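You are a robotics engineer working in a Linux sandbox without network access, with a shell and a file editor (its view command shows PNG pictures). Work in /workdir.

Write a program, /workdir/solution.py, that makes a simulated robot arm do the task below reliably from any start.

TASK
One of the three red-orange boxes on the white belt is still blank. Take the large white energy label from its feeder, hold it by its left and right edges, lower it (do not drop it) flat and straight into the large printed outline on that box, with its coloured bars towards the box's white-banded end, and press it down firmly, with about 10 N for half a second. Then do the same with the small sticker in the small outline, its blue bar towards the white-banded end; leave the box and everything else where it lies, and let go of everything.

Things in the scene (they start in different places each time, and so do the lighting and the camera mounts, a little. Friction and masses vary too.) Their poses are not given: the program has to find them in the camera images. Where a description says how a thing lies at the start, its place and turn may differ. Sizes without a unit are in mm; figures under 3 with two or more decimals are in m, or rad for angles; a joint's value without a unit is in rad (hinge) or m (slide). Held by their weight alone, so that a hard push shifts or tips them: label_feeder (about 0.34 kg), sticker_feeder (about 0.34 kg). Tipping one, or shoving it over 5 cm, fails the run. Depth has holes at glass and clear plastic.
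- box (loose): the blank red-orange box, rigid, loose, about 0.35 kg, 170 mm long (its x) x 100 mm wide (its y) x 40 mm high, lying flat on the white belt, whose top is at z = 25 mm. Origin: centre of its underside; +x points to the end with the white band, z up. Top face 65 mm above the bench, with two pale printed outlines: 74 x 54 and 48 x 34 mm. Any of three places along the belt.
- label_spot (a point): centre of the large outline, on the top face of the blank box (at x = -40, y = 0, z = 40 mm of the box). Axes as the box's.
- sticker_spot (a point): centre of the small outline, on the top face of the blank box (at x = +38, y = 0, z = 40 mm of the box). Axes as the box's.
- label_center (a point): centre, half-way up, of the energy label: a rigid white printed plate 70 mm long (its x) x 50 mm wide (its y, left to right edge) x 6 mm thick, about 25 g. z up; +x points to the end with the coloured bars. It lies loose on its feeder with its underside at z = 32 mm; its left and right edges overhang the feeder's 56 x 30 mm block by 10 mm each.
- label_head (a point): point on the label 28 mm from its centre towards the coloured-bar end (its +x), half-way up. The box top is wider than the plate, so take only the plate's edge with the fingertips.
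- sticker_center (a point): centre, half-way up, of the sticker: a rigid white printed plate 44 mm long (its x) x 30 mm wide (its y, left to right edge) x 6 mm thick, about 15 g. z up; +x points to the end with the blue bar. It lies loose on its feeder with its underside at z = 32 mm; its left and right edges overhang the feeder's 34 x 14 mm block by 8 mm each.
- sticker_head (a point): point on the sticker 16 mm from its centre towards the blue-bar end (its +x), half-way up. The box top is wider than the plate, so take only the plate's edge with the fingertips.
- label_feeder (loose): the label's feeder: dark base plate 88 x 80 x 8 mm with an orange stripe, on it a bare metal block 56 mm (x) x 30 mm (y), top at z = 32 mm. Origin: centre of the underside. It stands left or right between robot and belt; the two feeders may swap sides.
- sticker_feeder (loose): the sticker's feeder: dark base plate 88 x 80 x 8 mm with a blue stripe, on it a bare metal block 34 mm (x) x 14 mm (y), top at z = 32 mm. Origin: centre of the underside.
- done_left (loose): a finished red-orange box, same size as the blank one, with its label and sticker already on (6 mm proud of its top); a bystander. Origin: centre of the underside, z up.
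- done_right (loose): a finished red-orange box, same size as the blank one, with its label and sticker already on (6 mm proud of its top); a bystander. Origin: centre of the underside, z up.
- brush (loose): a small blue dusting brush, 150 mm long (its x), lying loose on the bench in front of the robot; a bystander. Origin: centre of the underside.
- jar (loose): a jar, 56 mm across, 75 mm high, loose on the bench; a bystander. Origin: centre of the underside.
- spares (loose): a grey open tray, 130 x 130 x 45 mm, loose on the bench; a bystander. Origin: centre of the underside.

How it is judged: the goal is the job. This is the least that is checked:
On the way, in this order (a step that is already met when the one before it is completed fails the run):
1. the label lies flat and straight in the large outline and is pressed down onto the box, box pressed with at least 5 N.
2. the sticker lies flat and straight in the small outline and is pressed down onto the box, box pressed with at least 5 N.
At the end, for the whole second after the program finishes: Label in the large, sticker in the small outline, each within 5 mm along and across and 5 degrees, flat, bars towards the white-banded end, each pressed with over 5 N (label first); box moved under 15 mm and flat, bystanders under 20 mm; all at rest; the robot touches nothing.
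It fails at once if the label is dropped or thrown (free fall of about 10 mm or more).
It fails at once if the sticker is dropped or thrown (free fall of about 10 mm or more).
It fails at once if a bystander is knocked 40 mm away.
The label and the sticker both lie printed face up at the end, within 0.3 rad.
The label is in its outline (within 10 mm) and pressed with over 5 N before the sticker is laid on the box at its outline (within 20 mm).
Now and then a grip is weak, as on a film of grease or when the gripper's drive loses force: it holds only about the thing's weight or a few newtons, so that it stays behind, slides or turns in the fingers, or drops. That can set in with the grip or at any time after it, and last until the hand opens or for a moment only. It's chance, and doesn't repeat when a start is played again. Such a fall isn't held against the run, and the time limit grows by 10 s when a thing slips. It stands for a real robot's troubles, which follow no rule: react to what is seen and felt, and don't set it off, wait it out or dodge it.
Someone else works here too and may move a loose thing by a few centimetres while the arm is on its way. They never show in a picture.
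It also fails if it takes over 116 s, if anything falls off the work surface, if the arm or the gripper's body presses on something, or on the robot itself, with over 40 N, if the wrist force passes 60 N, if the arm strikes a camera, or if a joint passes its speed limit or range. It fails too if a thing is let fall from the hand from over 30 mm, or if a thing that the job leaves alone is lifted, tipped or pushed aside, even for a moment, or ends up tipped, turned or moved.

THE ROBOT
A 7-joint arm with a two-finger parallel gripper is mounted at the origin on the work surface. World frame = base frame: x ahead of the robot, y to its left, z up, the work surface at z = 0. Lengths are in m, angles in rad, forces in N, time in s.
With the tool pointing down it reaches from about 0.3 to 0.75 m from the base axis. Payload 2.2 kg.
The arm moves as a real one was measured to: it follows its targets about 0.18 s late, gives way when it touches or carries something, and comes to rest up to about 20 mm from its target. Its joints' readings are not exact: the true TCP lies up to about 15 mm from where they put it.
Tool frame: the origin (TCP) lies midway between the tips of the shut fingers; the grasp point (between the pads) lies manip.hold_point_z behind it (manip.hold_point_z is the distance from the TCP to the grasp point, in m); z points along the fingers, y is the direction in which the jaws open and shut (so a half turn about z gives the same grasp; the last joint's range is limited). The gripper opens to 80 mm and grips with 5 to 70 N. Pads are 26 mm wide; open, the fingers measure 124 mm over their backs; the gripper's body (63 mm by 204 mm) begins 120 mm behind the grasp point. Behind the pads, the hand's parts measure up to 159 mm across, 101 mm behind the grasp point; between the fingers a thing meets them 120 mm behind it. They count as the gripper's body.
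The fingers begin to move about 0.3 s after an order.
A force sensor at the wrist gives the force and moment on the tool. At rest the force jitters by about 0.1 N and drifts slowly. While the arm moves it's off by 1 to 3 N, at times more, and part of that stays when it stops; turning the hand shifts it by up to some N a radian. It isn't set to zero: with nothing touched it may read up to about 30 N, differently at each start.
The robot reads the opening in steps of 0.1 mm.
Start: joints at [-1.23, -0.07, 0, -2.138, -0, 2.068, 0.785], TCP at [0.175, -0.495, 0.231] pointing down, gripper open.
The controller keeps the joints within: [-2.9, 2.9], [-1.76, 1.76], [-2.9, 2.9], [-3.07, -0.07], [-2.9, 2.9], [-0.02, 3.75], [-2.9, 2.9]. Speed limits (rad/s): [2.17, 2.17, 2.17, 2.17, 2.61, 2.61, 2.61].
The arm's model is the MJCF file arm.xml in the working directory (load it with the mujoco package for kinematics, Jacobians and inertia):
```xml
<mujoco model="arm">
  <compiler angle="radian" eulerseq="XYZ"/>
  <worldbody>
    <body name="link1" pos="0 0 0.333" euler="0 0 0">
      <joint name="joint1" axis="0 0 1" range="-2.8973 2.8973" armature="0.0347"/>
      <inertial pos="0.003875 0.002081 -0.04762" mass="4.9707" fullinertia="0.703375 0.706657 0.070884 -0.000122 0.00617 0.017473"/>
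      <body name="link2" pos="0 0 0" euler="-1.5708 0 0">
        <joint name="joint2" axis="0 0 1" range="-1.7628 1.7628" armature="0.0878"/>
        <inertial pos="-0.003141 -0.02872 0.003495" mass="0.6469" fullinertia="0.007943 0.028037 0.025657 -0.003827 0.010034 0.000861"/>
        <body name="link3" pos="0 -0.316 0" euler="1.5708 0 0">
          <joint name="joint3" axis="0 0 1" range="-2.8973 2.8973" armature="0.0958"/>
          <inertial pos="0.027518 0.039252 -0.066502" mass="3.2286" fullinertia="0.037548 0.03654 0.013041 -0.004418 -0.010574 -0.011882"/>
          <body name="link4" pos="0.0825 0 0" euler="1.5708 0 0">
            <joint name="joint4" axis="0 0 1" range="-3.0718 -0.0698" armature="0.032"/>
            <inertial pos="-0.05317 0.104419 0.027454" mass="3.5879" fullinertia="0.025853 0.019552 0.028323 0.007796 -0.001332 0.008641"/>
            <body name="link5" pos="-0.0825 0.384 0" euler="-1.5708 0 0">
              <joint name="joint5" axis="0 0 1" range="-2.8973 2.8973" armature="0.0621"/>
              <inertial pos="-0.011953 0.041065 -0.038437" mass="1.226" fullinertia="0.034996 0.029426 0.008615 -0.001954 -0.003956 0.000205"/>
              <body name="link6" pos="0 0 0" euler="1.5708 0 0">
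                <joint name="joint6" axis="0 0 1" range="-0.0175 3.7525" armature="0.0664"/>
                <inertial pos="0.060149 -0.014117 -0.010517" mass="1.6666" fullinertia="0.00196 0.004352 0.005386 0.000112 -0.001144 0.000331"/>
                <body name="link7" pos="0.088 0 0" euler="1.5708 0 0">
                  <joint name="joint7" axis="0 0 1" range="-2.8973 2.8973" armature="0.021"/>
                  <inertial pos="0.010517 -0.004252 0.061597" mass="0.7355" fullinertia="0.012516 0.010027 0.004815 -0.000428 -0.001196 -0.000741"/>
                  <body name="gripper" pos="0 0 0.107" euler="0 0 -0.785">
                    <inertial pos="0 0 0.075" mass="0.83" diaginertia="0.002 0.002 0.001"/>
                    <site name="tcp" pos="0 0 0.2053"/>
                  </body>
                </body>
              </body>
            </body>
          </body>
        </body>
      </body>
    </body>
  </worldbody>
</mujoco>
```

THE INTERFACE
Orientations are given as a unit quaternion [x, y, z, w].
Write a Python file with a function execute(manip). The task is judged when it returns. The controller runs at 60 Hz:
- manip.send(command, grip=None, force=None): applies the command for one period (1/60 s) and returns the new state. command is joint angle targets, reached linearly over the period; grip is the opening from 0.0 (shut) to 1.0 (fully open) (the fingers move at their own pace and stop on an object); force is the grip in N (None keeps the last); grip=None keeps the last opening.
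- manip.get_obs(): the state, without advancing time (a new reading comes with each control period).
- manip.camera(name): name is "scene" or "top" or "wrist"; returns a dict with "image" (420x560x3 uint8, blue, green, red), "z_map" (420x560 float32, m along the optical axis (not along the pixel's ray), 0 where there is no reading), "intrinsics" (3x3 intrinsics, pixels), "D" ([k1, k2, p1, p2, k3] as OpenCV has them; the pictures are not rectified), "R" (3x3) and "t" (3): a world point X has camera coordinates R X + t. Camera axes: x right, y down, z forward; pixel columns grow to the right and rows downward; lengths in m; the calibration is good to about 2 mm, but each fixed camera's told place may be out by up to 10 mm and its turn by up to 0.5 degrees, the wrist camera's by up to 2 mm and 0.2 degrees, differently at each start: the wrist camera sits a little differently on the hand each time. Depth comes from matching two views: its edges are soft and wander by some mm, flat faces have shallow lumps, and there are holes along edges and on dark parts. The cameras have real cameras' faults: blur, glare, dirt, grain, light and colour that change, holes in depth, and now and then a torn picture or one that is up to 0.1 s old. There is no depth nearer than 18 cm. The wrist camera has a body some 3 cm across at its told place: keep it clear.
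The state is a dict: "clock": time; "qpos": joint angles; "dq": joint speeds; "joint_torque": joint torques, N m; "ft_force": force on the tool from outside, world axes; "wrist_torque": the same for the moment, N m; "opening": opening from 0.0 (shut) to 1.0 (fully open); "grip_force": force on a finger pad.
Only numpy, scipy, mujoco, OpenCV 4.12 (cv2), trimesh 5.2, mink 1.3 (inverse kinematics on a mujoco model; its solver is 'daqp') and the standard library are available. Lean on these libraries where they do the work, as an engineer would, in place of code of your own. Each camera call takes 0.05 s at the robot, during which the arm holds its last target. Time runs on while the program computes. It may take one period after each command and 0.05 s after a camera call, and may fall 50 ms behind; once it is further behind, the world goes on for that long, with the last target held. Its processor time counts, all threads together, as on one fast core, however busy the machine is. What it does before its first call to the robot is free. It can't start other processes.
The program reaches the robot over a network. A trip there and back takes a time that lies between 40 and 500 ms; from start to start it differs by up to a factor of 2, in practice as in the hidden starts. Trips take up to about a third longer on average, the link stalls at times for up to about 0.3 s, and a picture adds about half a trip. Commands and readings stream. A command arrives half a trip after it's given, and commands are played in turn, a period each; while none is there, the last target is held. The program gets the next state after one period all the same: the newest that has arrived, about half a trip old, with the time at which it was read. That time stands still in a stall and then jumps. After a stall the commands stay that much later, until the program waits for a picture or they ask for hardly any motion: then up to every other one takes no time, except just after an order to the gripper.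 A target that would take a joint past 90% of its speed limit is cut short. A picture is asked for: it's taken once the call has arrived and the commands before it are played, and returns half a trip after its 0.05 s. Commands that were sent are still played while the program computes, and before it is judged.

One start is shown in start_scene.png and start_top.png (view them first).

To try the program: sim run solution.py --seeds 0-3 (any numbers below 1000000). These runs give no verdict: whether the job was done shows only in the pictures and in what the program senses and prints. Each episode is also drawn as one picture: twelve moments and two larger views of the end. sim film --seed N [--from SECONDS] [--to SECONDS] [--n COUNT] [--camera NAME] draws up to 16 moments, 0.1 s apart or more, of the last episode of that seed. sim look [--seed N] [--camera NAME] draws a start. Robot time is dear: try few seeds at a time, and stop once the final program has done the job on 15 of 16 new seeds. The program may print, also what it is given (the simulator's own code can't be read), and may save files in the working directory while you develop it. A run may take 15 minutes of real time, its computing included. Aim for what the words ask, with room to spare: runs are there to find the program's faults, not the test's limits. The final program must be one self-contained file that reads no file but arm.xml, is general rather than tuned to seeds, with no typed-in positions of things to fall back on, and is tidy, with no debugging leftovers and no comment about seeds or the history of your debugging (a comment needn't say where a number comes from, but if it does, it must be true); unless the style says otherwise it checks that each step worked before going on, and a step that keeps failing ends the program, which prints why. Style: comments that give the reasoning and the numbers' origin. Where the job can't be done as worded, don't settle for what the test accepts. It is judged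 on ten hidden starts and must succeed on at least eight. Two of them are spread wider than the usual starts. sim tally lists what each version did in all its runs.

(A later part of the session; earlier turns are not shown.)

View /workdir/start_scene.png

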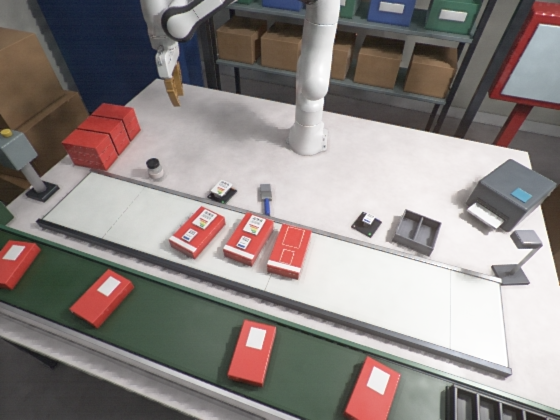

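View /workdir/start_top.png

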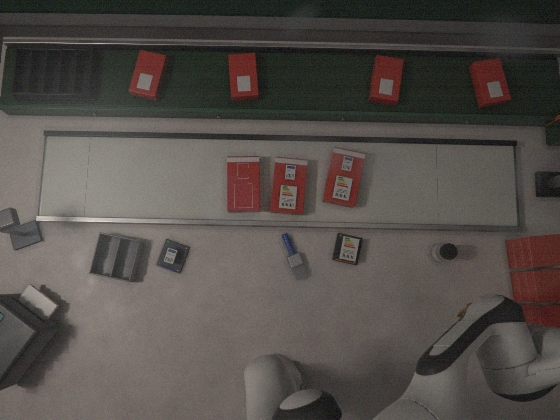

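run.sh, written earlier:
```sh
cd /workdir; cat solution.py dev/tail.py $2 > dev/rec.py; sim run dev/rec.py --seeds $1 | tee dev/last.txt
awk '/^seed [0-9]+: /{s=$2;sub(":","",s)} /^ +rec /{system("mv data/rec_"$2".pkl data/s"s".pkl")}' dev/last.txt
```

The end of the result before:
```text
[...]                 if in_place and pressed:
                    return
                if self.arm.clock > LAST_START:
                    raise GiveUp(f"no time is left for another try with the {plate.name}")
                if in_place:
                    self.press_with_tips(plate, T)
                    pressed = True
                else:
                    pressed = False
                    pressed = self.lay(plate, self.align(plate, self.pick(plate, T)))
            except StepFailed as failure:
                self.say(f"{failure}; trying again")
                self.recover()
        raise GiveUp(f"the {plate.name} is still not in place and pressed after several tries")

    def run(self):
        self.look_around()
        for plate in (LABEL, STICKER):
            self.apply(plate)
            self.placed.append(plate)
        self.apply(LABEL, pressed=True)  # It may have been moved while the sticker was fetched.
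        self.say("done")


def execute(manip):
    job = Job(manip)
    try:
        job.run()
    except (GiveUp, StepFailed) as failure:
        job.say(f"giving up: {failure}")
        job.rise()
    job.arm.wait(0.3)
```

```bash
cd /workdir; PYTHONPATH=dev python - <<'E'
from ed import *
between("        arm.set_gap(0.0)\n        if abs(arm.gap - width)","        # The jaws have centred","        self.close_on(plate)\n")
rep("        arm, width = self.arm, plate.size[1]\n","        arm = self.arm\n")
rep("    def pick(self",'''    def close_on(self, plate):
        """Shut the jaws and check the grip by opening and force. A feeble one is taken afresh."""
        for _ in range(3):
            self.arm.set_gap(0.0)
            gap, force = self.arm.gap, self.arm.state["grip_force"]
            between_jaws = abs(gap - plate.size[1]) < GAP_TOLERANCE
            if between_jaws and force > GRIP_FORCE / 3:
                self.holding, self.jaw_room = plate, JAW_ROOM
                return
            self.release(plate)
            if not between_jaws:
                break
        raise StepFailed(f"bad grip on the {plate.name}: {gap / MM:.1f} mm, {force:.1f} N")

    def pick(self''')
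rep("self.leads[plate.name] = [self.box @ pose(plate.spot, 0, PLATE_THICKNESS)]","self.leads[plate.name].insert(0, self.box @ pose(plate.spot, 0, PLATE_THICKNESS))")
rep("SEARCH_RADIUS, [lead[2, 3]]),","SEARCH_RADIUS, (lead[2, 3], *anywhere)),")
rep("# First from close by; then from higher up, and at any level","# First from close by, then from higher up, at any level")
rep("            turn = pose(-plate.spot) @ relative(self.box, goal())\n            self.travel(self.box @ turn @ pose(-0.035)","            middle = self.box @ pose(-plate.spot) @ relative(self.box, goal())\n            self.travel(middle @ pose(-0.035)")
rep("stand on the box and take the force.\n","stand on the box and take the force.\n        # They meet it at a clearance of 0.6 mm: that much they gave in the calibrating touch.\n")
rep('''                return None
        if thing.name == "box":''','''                return None
        # True fits were seen to score over 0.9, and over 0.75 in the second test; false ones that
        # passed the first test stayed under 0.6 in the second.
        if thing.name == "box":''')
rep('''        # True fits were seen to score over 0.9, and over 0.75 in the second test; false ones that
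        # passed the first test stayed under 0.6 in the second.
''','''        # Right fits usually score over 0.9, and over 0.75 in the second test.
''')
rep("class Job:\n",'class Job:\n    """The steps of the task, and what is known about the scene so far."""\n\n')
E
sim run solution.py --seeds 100-107 | tee dev/final1.txt
```

```text
seed 100: ran (80.9 s, 6.38 s of it while the program computed)
  peaks (forces smoothed over 0.04 s; joint_speed as a share of its limit): {'wrist_N': 10.96, 'joint_speed': 0.52}
  printed:
    [ 12.0 s] fingertips calibrated: +0.0 mm
    [ 17.9 s] label gripped, 4.0 mm down its edges
    [ 26.8 s] label pressed with 10.5 N, fingertips 1.8 mm over the box
    [ 30.6 s] label lies [ 0.5 -0.8  0.1] mm and 0.2 degrees from its place
    [ 41.1 s] sticker gripped, 3.9 mm down its edges
    [ 51.2 s] sticker pressed with 10.6 N, fingertips 1.8 mm over the box
    [ 55.0 s] sticker lies [-0.4  0.5  0.1] mm and -3.7 degrees from its place
    [ 63.3 s] sticker gripped, 4.0 mm down its edges
    [ 72.4 s] sticker pressed with 10.1 N, fingertips 1.2 mm over the box
    [ 76.6 s] sticker lies [-0.4 -0.5  0.1] mm and -1.1 degrees from its place
    [ 79.0 s] label lies [ 0.1 -0.9  0.1] mm and 0.3 degrees from its place
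    [ 79.0 s] done
seed 101: ran (59.21 s, 5.54 s of it while the program computed)
  peaks (forces smoothed over 0.04 s; joint_speed as a share of its limit): {'wrist_N': 11.4, 'joint_speed': 0.48}
  printed:
    [ 12.2 s] fingertips calibrated: -0.3 mm
    [ 18.1 s] label gripped, 3.9 mm down its edges
    [ 26.4 s] label pressed with 10.3 N, fingertips 2.0 mm over the box
    [ 30.2 s] label lies [ 0.1 -1.   0.1] mm and 0.1 degrees from its place
    [ 39.5 s] sticker gripped, 4.0 mm down its edges
    [ 51.1 s] sticker pressed with 10.6 N, fingertips 1.8 mm over the box
    [ 54.9 s] sticker lies [ 0.2 -0.4  0.1] mm and -0.1 degrees from its place
    [ 57.4 s] label lies [-0.2 -1.   0.1] mm and 0.2 degrees from its place
    [ 57.4 s] done
seed 102: ran (74.64 s, 5.99 s of it while the program computed)
  peaks (forces smoothed over 0.04 s; joint_speed as a share of its limit): {'wrist_N': 10.65, 'joint_speed': 0.62}
  printed:
    [ 13.2 s] fingertips calibrated: +1.8 mm
    [ 19.2 s] label gripped, 3.9 mm down its edges
    [ 30.5 s] the press did not steady at 10.0 N; trying again
    [ 36.0 s] label lies [ 2.3 -0.1  0.1] mm and -0.2 degrees from its place
    [ 42.6 s] label pressed by the fingertips with 9.8 N
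    [ 45.7 s] label lies [ 2.7 -0.1  0.1] mm and -0.2 degrees from its place
    [ 56.8 s] sticker gripped, 3.9 mm down its edges
    [ 66.0 s] sticker pressed with 10.2 N, fingertips 1.9 mm over the box
    [ 70.1 s] sticker lies [ 1.4 -0.5  0.1] mm and -0.8 degrees from its place
    [ 72.7 s] label lies [ 2.4 -0.2  0.1] mm and -0.2 degrees from its place
    [ 72.7 s] done
seed 103: ran (59.42 s, 5.47 s of it while the program computed)
  peaks (forces smoothed over 0.04 s; joint_speed as a share of its limit): {'wrist_N': 11.14, 'joint_speed': 0.47}
  printed:
    [ 12.2 s] fingertips calibrated: +0.5 mm
    [ 18.2 s] label gripped, 4.0 mm down its edges
    [ 27.3 s] label pressed with 10.3 N, fingertips 1.7 mm over the box
    [ 31.6 s] label lies [-0.1 -0.4  0.2] mm and -0.0 degrees from its place
    [ 41.3 s] sticker gripped, 3.6 mm down its edges
    [ 50.6 s] sticker pressed with 10.6 N, fingertips 2.2 mm over the box
    [ 54.8 s] sticker lies [-0.2 -0.4  0.2] mm and 0.4 degrees from its place
    [ 57.5 s] label lies [-0.4 -0.5  0.2] mm and -0.0 degrees from its place
    [ 57.5 s] done
seed 104: ran (59.04 s, 5.43 s of it while the program computed)
  peaks (forces smoothed over 0.04 s; joint_speed as a share of its limit): {'wrist_N': 11.11, 'joint_speed': 0.49}
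  printed:
    [ 12.1 s] fingertips calibrated: +0.3 mm
    [ 18.1 s] label gripped, 3.8 mm down its edges
    [ 27.6 s] label pressed with 10.2 N, fingertips 2.1 mm over the box
    [ 31.5 s] label lies [ 0.6 -0.1  0.2] mm and 0.1 degrees from its place
    [ 40.6 s] sticker gripped, 3.6 mm down its edges
    [ 50.5 s] sticker pressed with 10.9 N, fingertips 2.2 mm over the box
    [ 54.5 s] sticker lies [0.  0.2 0.1] mm and 0.7 degrees from its place
    [ 57.1 s] label lies [ 0.4 -0.1  0.1] mm and -0.1 degrees from its place
    [ 57.1 s] done
seed 105: ran (58.59 s, 5.44 s of it while the program computed)
  peaks (forces smoothed over 0.04 s; joint_speed as a share of its limit): {'wrist_N': 10.32, 'joint_speed': 0.62}
  printed:
    [ 12.8 s] fingertips calibrated: +0.2 mm
    [ 18.7 s] label gripped, 4.0 mm down its edges
    [ 27.1 s] label pressed with 10.2 N, fingertips 1.8 mm over the box
    [ 30.8 s] label lies [0.4 0.3 0.1] mm and -0.0 degrees from its place
    [ 41.7 s] sticker gripped, 3.8 mm down its edges
    [ 50.6 s] sticker pressed with 9.9 N, fingertips 2.0 mm over the box
    [ 54.3 s] sticker lies [0.7 0.1 0.2] mm and 0.2 degrees from its place
    [ 56.8 s] label lies [0.1 0.3 0.1] mm and 0.1 degrees from its place
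    [ 56.8 s] done
seed 106: ran (70.23 s, 6.26 s of it while the program computed)
  peaks (forces smoothed over 0.04 s; joint_speed as a share of its limit): {'wrist_N': 10.05, 'joint_speed': 0.62}
  printed:
    [ 13.2 s] fingertips calibrated: -0.8 mm
    [ 21.3 s] label gripped, 3.9 mm down its edges
    [ 22.3 s] the label slipped out of the fingers; trying again
    [ 30.4 s] label gripped, 4.0 mm down its edges
    [ 39.5 s] label pressed with 9.9 N, fingertips 1.4 mm over the box
    [ 43.3 s] label lies [0.5 0.  0.1] mm and -0.2 degrees from its place
    [ 53.8 s] sticker gripped, 3.8 mm down its edges
    [ 62.1 s] sticker pressed with 9.9 N, fingertips 1.6 mm over the box
    [ 65.9 s] sticker lies [ 0.  -0.7  0.1] mm and 0.2 degrees from its place
    [ 68.4 s] label lies [0.1 0.  0.1] mm and -0.1 degrees from its place
    [ 68.4 s] done
seed 107: ran (58.76 s, 5.76 s of it while the program computed)
  peaks (forces smoothed over 0.04 s; joint_speed as a share of its limit): {'wrist_N': 10.99, 'joint_speed': 0.52}
  printed:
    [ 12.3 s] fingertips calibrated: +0.9 mm
    [ 18.3 s] label gripped, 3.8 mm down its edges
    [ 27.1 s] label pressed with 10.4 N, fingertips 2.0 mm over the box
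    [ 31.1 s] label lies [ 0.1 -0.6  0.2] mm and -0.0 degrees from its place
    [ 40.8 s] sticker gripped, 3.5 mm down its edges
    [ 50.2 s] sticker pressed with 10.4 N, fingertips 2.2 mm over the box
    [ 54.2 s] sticker lies [ 0.3 -0.3  0.2] mm and -0.1 degrees from its place
    [ 56.8 s] label lies [-0.2 -0.7  0.1] mm and 0.1 degrees from its place
    [ 56.8 s] done
seed 100 drawn, picture: /workdir/pics/film_64_100.png
seed 101 drawn, picture: /workdir/pics/film_64_101.png
seed 102 drawn, picture: /workdir/pics/film_64_102.png
seed 103 drawn, picture: /workdir/pics/film_64_103.png
seed 104 drawn, picture: /workdir/pics/film_64_104.png
seed 105 drawn, picture: /workdir/pics/film_64_105.png
seed 106 drawn, picture: /workdir/pics/film_64_106.png
seed 107 drawn, picture: /workdir/pics/film_64_107.png
8 run
```

```bash
cd /workdir; cp pics/film_64_102.png pics/f.png; bash dev/run.sh 100,102 | grep -v -e ' rec ' ; python dev/show.py 102 23 33 | grep sticker; python dev/show.py 100 45 54| grep sticker;  python dev/show.py 102 23 33 >/dev/null
cat > dev/t8.py <<'E'
import sys;sys.path.insert(0,'.')
import solution as S
from solution import *
import pickle
f0=S.feature
for sd in sys.argv[1:]:
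    R=pickle.load(open('data/s%s.pkl'%sd,'rb'));P=R['P'];F=[f for f in R['F'] if f[6] is not None and f[5]]
    for a,b in zip(F,F[1:]):
        if a[0]==b[0] and a[1][0]=='sticker' and b[1][0]=='box':
            v=View(P[a[0]][1]);v.clear=a[3];out=[]
            for f in(f0,lambda t,i,s:ink(i,s).mean(2)):
                S.feature=f;T=a[6]
                for k in range(2):s,T=v.fit_print(STICKER,T)
                out.append('%.2f %5.1f'%(s,np.degrees(yaw_of(relative(b[6],T)))))
            im=v.rectify(b[6]@pose(.038,0,.006),(.012,.0165),.00025)[0];r=blur(im[...,1],2);g=np.gradient(r,axis=0);x=np.arange(r.shape[1])
            e=[np.degrees(np.polyfit(x,y,1)[0]) for y in(g[:16].argmax(0),g[-16:].argmin(0))]
            print(sd,a[0],out,'edges',np.round(e,1))
E
python dev/t8.py 4 5 6 7 8 9 10 11 12 13 14 18 19 100 102
```

View /workdir/pics/f.png

View /workdir/pics/a.png

```text
seed 100: ran (73.72 s, 8.99 s of it while the program computed)
  peaks (forces smoothed over 0.04 s; joint_speed as a share of its limit): {'wrist_N': 10.01, 'joint_speed': 0.52}
  printed:
    [ 12.2 s] fingertips calibrated: +0.0 mm
    [ 18.2 s] label gripped, 4.0 mm down its edges
    [ 27.5 s] label pressed with 9.3 N, fingertips -1.4 mm over the box
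    [ 31.3 s] label lies [ 0.9 -0.8  0.1] mm and 0.2 degrees from its place
    [ 37.8 s] label pressed by the fingertips with 9.6 N
    [ 40.7 s] label lies [ 1.2 -0.8  0.1] mm and 0.2 degrees from its place
    [ 51.2 s] sticker gripped, 3.7 mm down its edges
    [ 61.3 s] sticker pressed with 9.9 N, fingertips 1.6 mm over the box
    [ 69.6 s] sticker lies [-0.4 -0.1  0.1] mm and -2.4 degrees from its place
    [ 71.8 s] label lies [ 0.8 -0.9  0.1] mm and 0.3 degrees from its place
    [ 71.8 s] done
seed 102: ran (60.99 s, 5.46 s of it while the program computed)
  peaks (forces smoothed over 0.04 s; joint_speed as a share of its limit): {'wrist_N': 10.33, 'joint_speed': 0.62}
  printed:
    [ 13.1 s] fingertips calibrated: +1.8 mm
    [ 19.1 s] label gripped, 3.9 mm down its edges
    [ 27.8 s] label pressed with 10.6 N, fingertips 1.9 mm over the box
    [ 31.9 s] label lies [ 0.3 -0.2  0.1] mm and -0.1 degrees from its place
    [ 43.2 s] sticker gripped, 3.9 mm down its edges
    [ 52.4 s] sticker pressed with 10.6 N, fingertips 1.9 mm over the box
    [ 56.4 s] sticker lies [ 1.1 -0.5  0.2] mm and -0.7 degrees from its place
    [ 59.1 s] label lies [ 0.  -0.2  0.1] mm and -0.2 degrees from its place
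    [ 59.1 s] done
seed 100 drawn, picture: /workdir/pics/film_66_100.png
seed 102 drawn, picture: /workdir/pics/film_66_102.png
2 run
8 34.9 sticker 0.97 [ 366.2 -383.7   43.1] -14.10 [-8.1 38.8] hand [-21.3  19.7  84.1] 4.09
9 38.2 sticker 0.97 [ 367.3 -381.3   42.4] -13.04 [-7.1 33.9] hand [-1.1 -2.1 18.5] -1.10
10 47.1 sticker 0.95 [607.6 173.6 125.3] 5.28 [-30.2   9.8] hand [ 0.5  0.2 -2.1] 0.64
11 49.0 sticker 0.95 [679.7 181.1  93.2] 4.88 [-30.9   9.5] hand [ 0.5  0.4 -2.1] 0.92
12 55.8 sticker 0.96 [681.  180.   77.8] 5.08 [-32.7  16.7] hand [-19.3  -0.   58.6] 0.51
13 56.4 sticker 0.96 [681.  179.9  77.8] 5.11 [-29.    9.4] hand [-19.5   0.4  58.5] 0.48
11 43.5 sticker 0.96 [312.8 361.6  44.9] 5.65 [-36.9  -9.4] hand [-33.9 -22.4  82. ] -5.70
12 46.6 sticker 0.97 [309.9 363.3  43.9] 5.51 [-27.5 -23.3] hand [ 3.5 -2.  17.7] 0.13
13 48.0 sticker 0.96 [310.  363.2  43.9] 5.79 [-34.5 -13.1] hand [ 0.7  0.1 16.2] -0.27
14 54.8 sticker 0.92 [605.2  23.9 128. ] 9.93 [-27.2  15.8] hand [ 1.7  0.6 -3.7] 2.10
15 56.7 sticker 0.94 [677.8  41.5  94.8] 11.59 [-27.9  15.4] hand [ 1.4  0.2 -3.7] 0.45
16 58.0 sticker 0.93 [675.3  42.   93.1] 8.35 [-29.   16.5] hand [ 1.4  0.5 -3.7] 1.37
17 64.6 sticker 0.94 None
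17 64.6 sticker 0.77 None
17 64.6 sticker 0.80 None
17 64.6 sticker 0.79 None
17 64.6 sticker 0.94 None
17 64.6 sticker 0.76 None
17 64.6 sticker 0.75 None
17 64.6 sticker 0.77 None
17 64.6 sticker 0.94 None
17 64.6 sticker 0.80 None
17 64.6 sticker 0.77 None
17 64.6 sticker 0.79 None
18 67.4 sticker 0.89 None
18 67.4 sticker 0.87 None
18 67.4 sticker 0.89 None
18 67.4 sticker 0.85 None
18 67.4 sticker 0.96 [678.8  37.7  80.8] 9.35 [-32.1  33.9] hand [-100.4   -1.1  102.4] 0.74
19 69.6 sticker 0.96 [678.9  37.7  80.7] 9.36 [-27.1  24.9] hand [-100.7   -0.1  102.1] 0.73
4 13 ['0.97  -0.4', '0.97  -0.3'] edges [0. 0.]
5 13 ['0.96  -0.9', '0.97  -0.9'] edges [ 0.3 -0. ]
6 13 ['0.91  -0.6', '0.91  -0.7'] edges [-3.2  0.5]
7 13 ['0.97   0.1', '0.97   0.1'] edges [-0.   0.6]
8 22 ['0.96  -1.0', '0.96  -0.8'] edges [-0.9 -0.2]
8 25 ['0.96  -0.1', '0.97  -0.7'] edges [-0.5 -0.4]
9 18 ['0.97  -0.9', '0.94  -0.5'] edges [-1.1 -0.6]
10 13 ['0.97  -0.7', '0.97  -0.4'] edges [-0.6 -0.7]
11 13 ['0.97  -0.4', '0.96  -0.4'] edges [-0.1 -0.4]
12 13 ['0.97  -0.8', '0.93  -0.7'] edges [ 0.3 -0. ]
13 13 ['0.95   0.2', '0.95  -0.6'] edges [-1.3  0. ]
14 16 ['0.97  -0.3', '0.97  -0.3'] edges [-0.6  0.3]
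18 25 ['0.97  -0.2', '0.96  -0.0'] edges [-0.   0.7]
19 18 ['0.96  -0.5', '0.95  -0.2'] edges [-0.5  0.1]
100 19 ['0.96  -2.5', '0.96  -2.6'] edges [-2.8 -2.8]
102 13 ['0.96  -0.7', '0.96  -0.6'] edges [-0.4  0.1]
```

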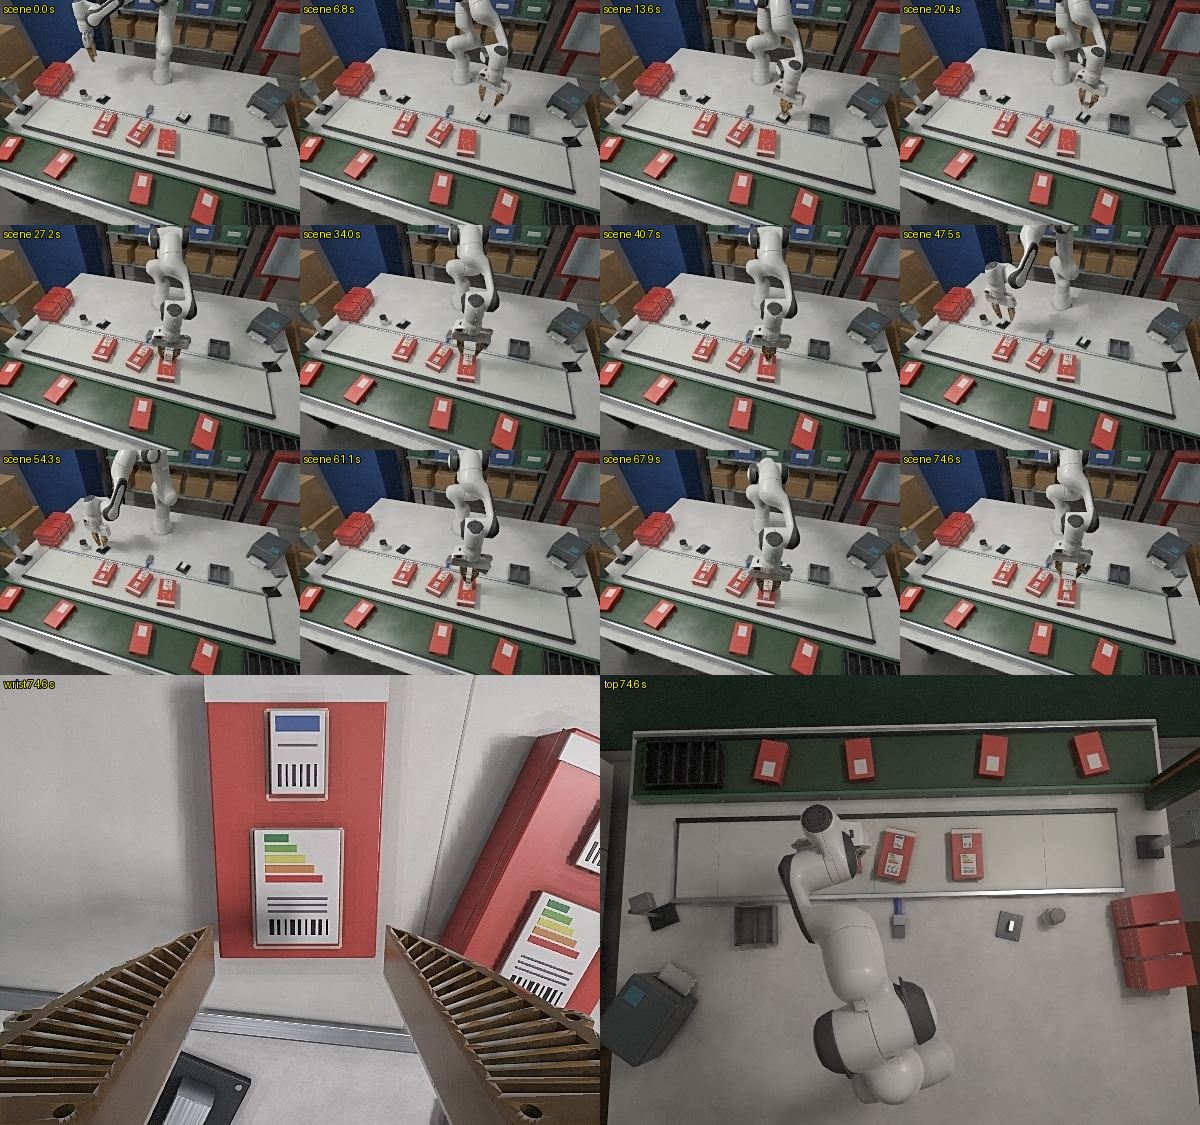

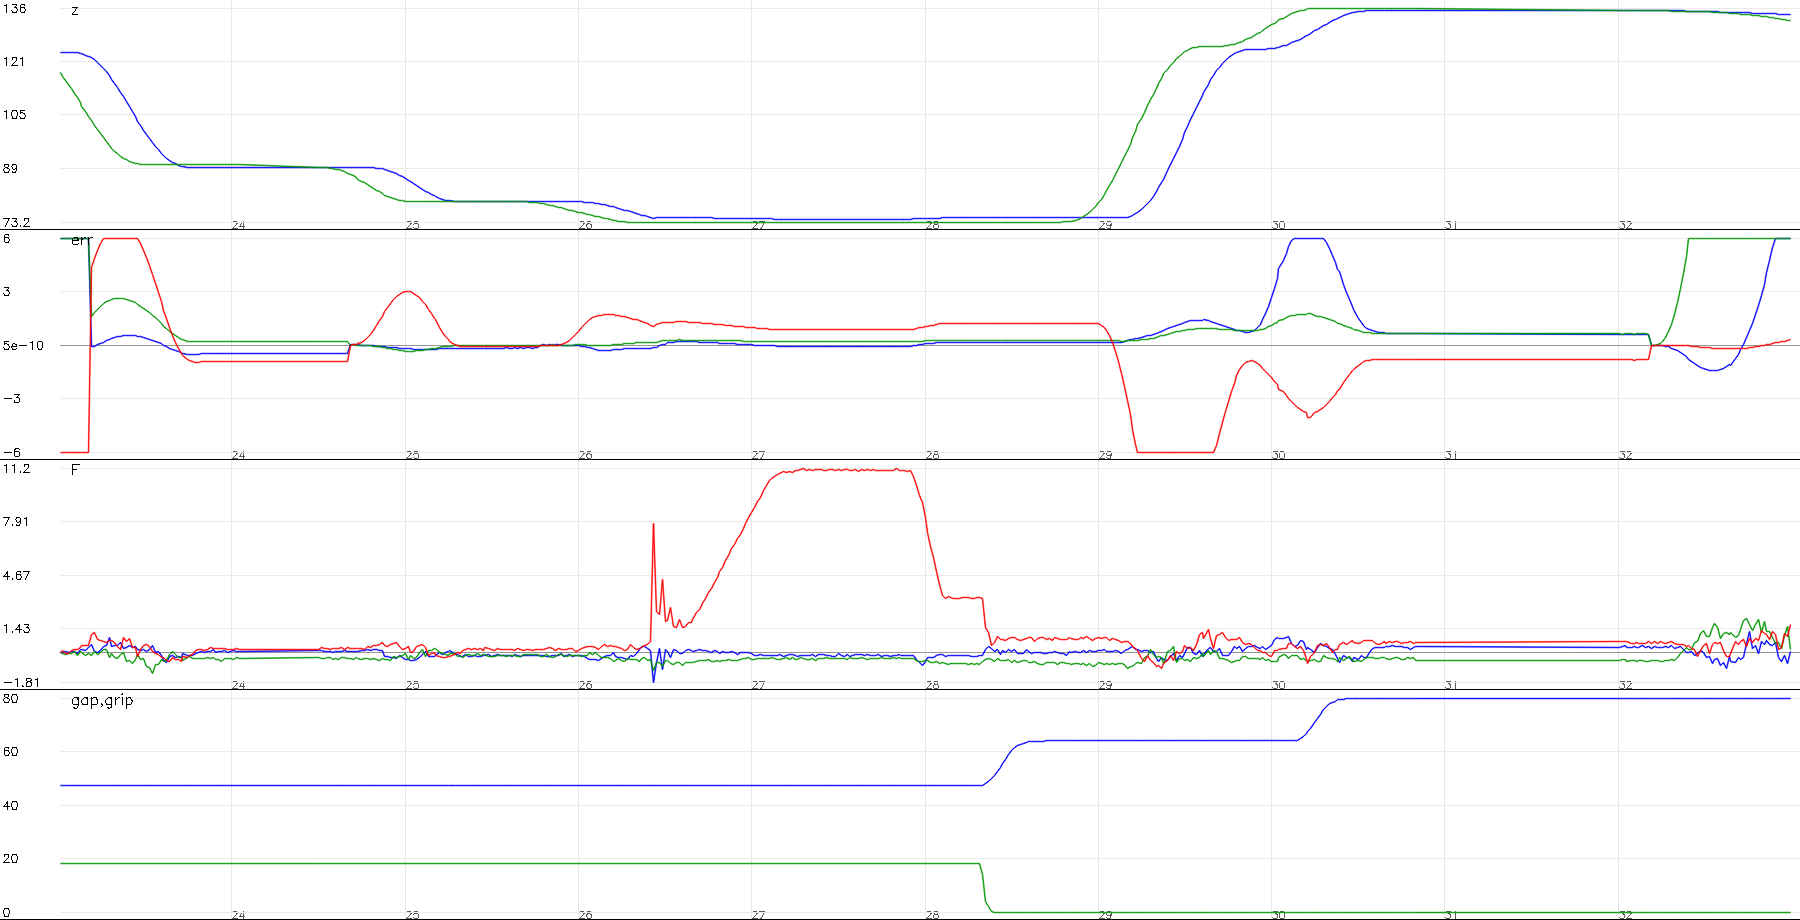

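```bash
cd /workdir; python dev/show.py 100 | grep box; python dev/frames.py 100:54:66; python - <<'E'
import sys;sys.path.insert(0,'.')
from solution import *
import pickle
R=pickle.load(open('data/s100.pkl','rb'));f=[f for f in R['F'] if f[0]==17][0];v=View(R['P'][17][1]);v.clear=f[3]
cc=np.corrcoef
def c(a):r=cc(a);print(r[0,1]);return r
np.corrcoef=c;v.track(STICKER,f[2])
E
```

View /workdir/pics/c.png

```text
4 21.8 box 0.96 [640.6  31.3  72.9] 11.94 [-27.2  17.8] hand [-49.   -3.8  51.8] -1.89
5 23.7 box 0.96 [640.2  32.9  73. ] 12.25 [-28.5  14.6] hand [-40.4  -1.3  17.1] -0.27
7 31.3 box 0.97 [641.1  31.3  73.4] 12.01 [-27.3  16.3] hand [-58.5   0.3  65.3] 0.27
10 40.7 box 0.97 [641.1  31.2  73.4] 12.01 [-27.4  16.4] hand [-57.9  -0.4  65.8] 0.16
14 54.8 box 0.96 [640.8  32.   73. ] 12.00 [-28.2  15.7] hand [-33.5  -1.1  52.1] 0.04
15 56.7 box 0.93 [638.2  35.   71.8] 9.74 [-28.3  16.5] hand [42.1 -0.5 18.3] 2.30
16 58.0 box 0.92 [638.4  34.7  71.9] 10.10 [-28.2  15.7] hand [39.5  0.7 16.6] -0.38
19 69.6 box 0.97 [642.2  30.   73.7] 11.80 [-27.9  17.7] hand [-62.8   4.8 108.4] -1.71
21 71.8 box 0.97 [641.5  31.3  73.4] 11.86 [-27.7  16.8] hand [-58.2  -2.3  67.5] 0.34
0.9627315606249105
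0.5832841819640703
```

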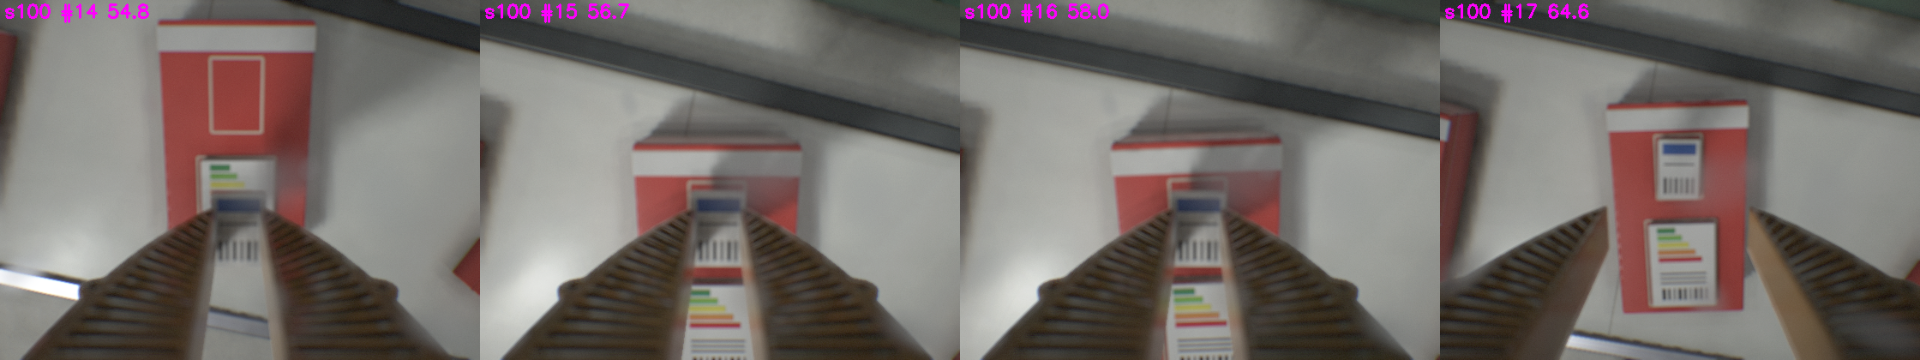

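```bash
cd /workdir; cat > dev/t9.py <<'E'
import sys;sys.path.insert(0,'.')
from solution import *
import pickle
r=[]
for sd in sys.argv[1:]:
    R=pickle.load(open('data/s%s.pkl'%sd,'rb'));P=R['P'];y0=None
    for i,th,g,clear,tu,ud,T,sc in R['F']:
        if th[0]!='box' or T is None or (sd,i)==('9',7):continue
        v=View(P[i][1]);v.clear=clear;U=v.track(BOX,T);y0=yaw_of(U) if y0 is None else y0
        r.append((v.fit_print(BOX,U)[0],v.cross_line_match(U),abs(np.degrees(yaw_of(U)-y0)),np.linalg.norm(U[:3,3]-T[:3,3])*1e3))
r=np.sort(r,0).round(2);print(r[:5,:2].T,r[-6:,2:].T,np.median(r,0))
E
S="2 3 4 5 6 7 8 9 10 11 12 13 14 18 19 100 102"; python dev/t9.py $S; PYTHONPATH=dev python - <<'E'
from ed import *
rep('''    if thing.name == "box":
        return redness(image, step)
''','''    if thing.name == "box":
        # Glare or a smudged lens pales the red in patches, so compare with the reddest close by.
        red = redness(image, step)
        return 0.35 * red / np.maximum(blur(cv2.dilate(red, square(0.016, step)), 0.002 / step), 0.12)
''')
rep("valid &= box_top_mask(redness(image, step), valid, step)","valid &= box_top_mask(feature(BOX, image, step), valid, step)")
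rep("blur(redness(picture, step), 1)","blur(feature(BOX, picture, step), 1)")
rep("self.likeness(thing, T) > 0.62","self.likeness(thing, T) > 0.5")
rep('''            # the last mm, and to notice that the box has been moved.
''','''            # the last mm and to notice that the box has been moved, but its turn is known better.
''')
between("                if box is None or np.linalg.norm(relative(self.box, box)","                error = relative(goal() @",'''                if box is None:
                    break
                change = relative(self.box @ pose(plate.spot), box @ pose(plate.spot))
                if np.linalg.norm(change[:3, 3]) > 0.006 or abs(yaw_of(change)) > 0.06:
                    break
                self.box = self.box @ pose(*change[:3, 3])
''')
rep('''    def load(self):
        """Upward force on the hand since the last creep began."""
        return self.force()[2]''','''    def load(self, samples=3):
        """Upward force on the hand since the last creep began."""
        return self.force(samples)[2]''')
rep("def force(self, samples=3)","def force(self, samples)")
rep("            load = self.load()\n","            load = self.load(8)\n");rep("abs(load - PRESS_FORCE) > 1.0","abs(load - PRESS_FORCE) > 1.3")
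E
python dev/t9.py $S; OMP_NUM_THREADS=1 python dev/t5.py $S; python dev/t7.py
```

```text
[[0.89 0.92 0.93 0.94 0.94]
 [0.72 0.75 0.85 0.86 0.86]] [[0.35 0.43 0.49 0.52 2.03 2.23]
 [0.08 0.08 0.09 0.1  0.11 0.24]] [0.98 0.94 0.09 0.02]
[[0.94 0.95 0.95 0.96 0.96]
 [0.8  0.82 0.83 0.85 0.86]] [[0.25 0.27 0.3  0.34 0.37 0.38]
 [0.39 0.44 0.56 0.59 1.35 1.63]] [0.99 0.94 0.07 0.09]
11 8 sticker WRONG [-31.  11.  84.] [ -4. -33.] [[-2.4, 2.1, 1000.0], [0.0, -0.6, -0.0]]
9 7 box WRONG [-75.   3.  53.] [-33.  -0.] [[0.4, 0.1, 1000.0], [-16.3, 0.0, 0.0]]
9 7 box WRONG [-75.   3.  53.] [ -2. -12.] [[0.2, -0.1, 1000.0], [-16.3, 0.0, 0.0]]
9 7 box WRONG [-75.   3.  53.] [16.  6.] [[0.2, -0.1, 1000.0], [-16.3, 0.0, 0.0]]
100 11 sticker WRONG [-34. -22.  82.] [  5. -40.] [[1.0, -4.9, 1000.0], [0.0, 0.7, 0.0]]
100 15 box WRONG [42. -1. 18.] [12.  0.] [[-0.0, 0.8, 1000.0], [1.0, -1.3, 0.0]]
[(('box', 'high', 'WRONG'), 3), (('box', 'high', 'ok'), 282), (('box', 'low', 'WRONG'), 1), (('box', 'low', 'none'), 85), (('box', 'low', 'ok'), 25), (('label', 'high', 'ok'), 102), (('label', 'low', 'ok'), 45), (('sticker', 'high', 'WRONG'), 2), (('sticker', 'high', 'ok'), 55), (('sticker', 'low', 'ok'), 24)]
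[0.34 0.7  0.71 0.82 0.83 0.84 0.85 0.86 0.87 0.88 0.88 0.88]
17 4 [None, None, None, None]
17 5 [None, None, None, None]
17 6 [None, None, None, None]
16 4 [None, None, None, None]
16 5 [array([393., 258.,  10.]), array([393., 258.,  10.]), None, None]
16 6 [array([393., 257.,  13.]), array([393., 257.,  13.]), None, None]
16 17 [array([ 550., -167.,   78.]), array([ 550., -167.,   78.]), None, None]
16 18 [array([ 550., -169.,   78.]), array([ 550., -169.,   78.]), None, None]
15 12 [array([569.,  50.,  81.]), array([569.,  50.,  81.]), None, None]
15 13 [array([570.,  48.,  81.]), array([570.,  48.,  81.]), None, None]
```

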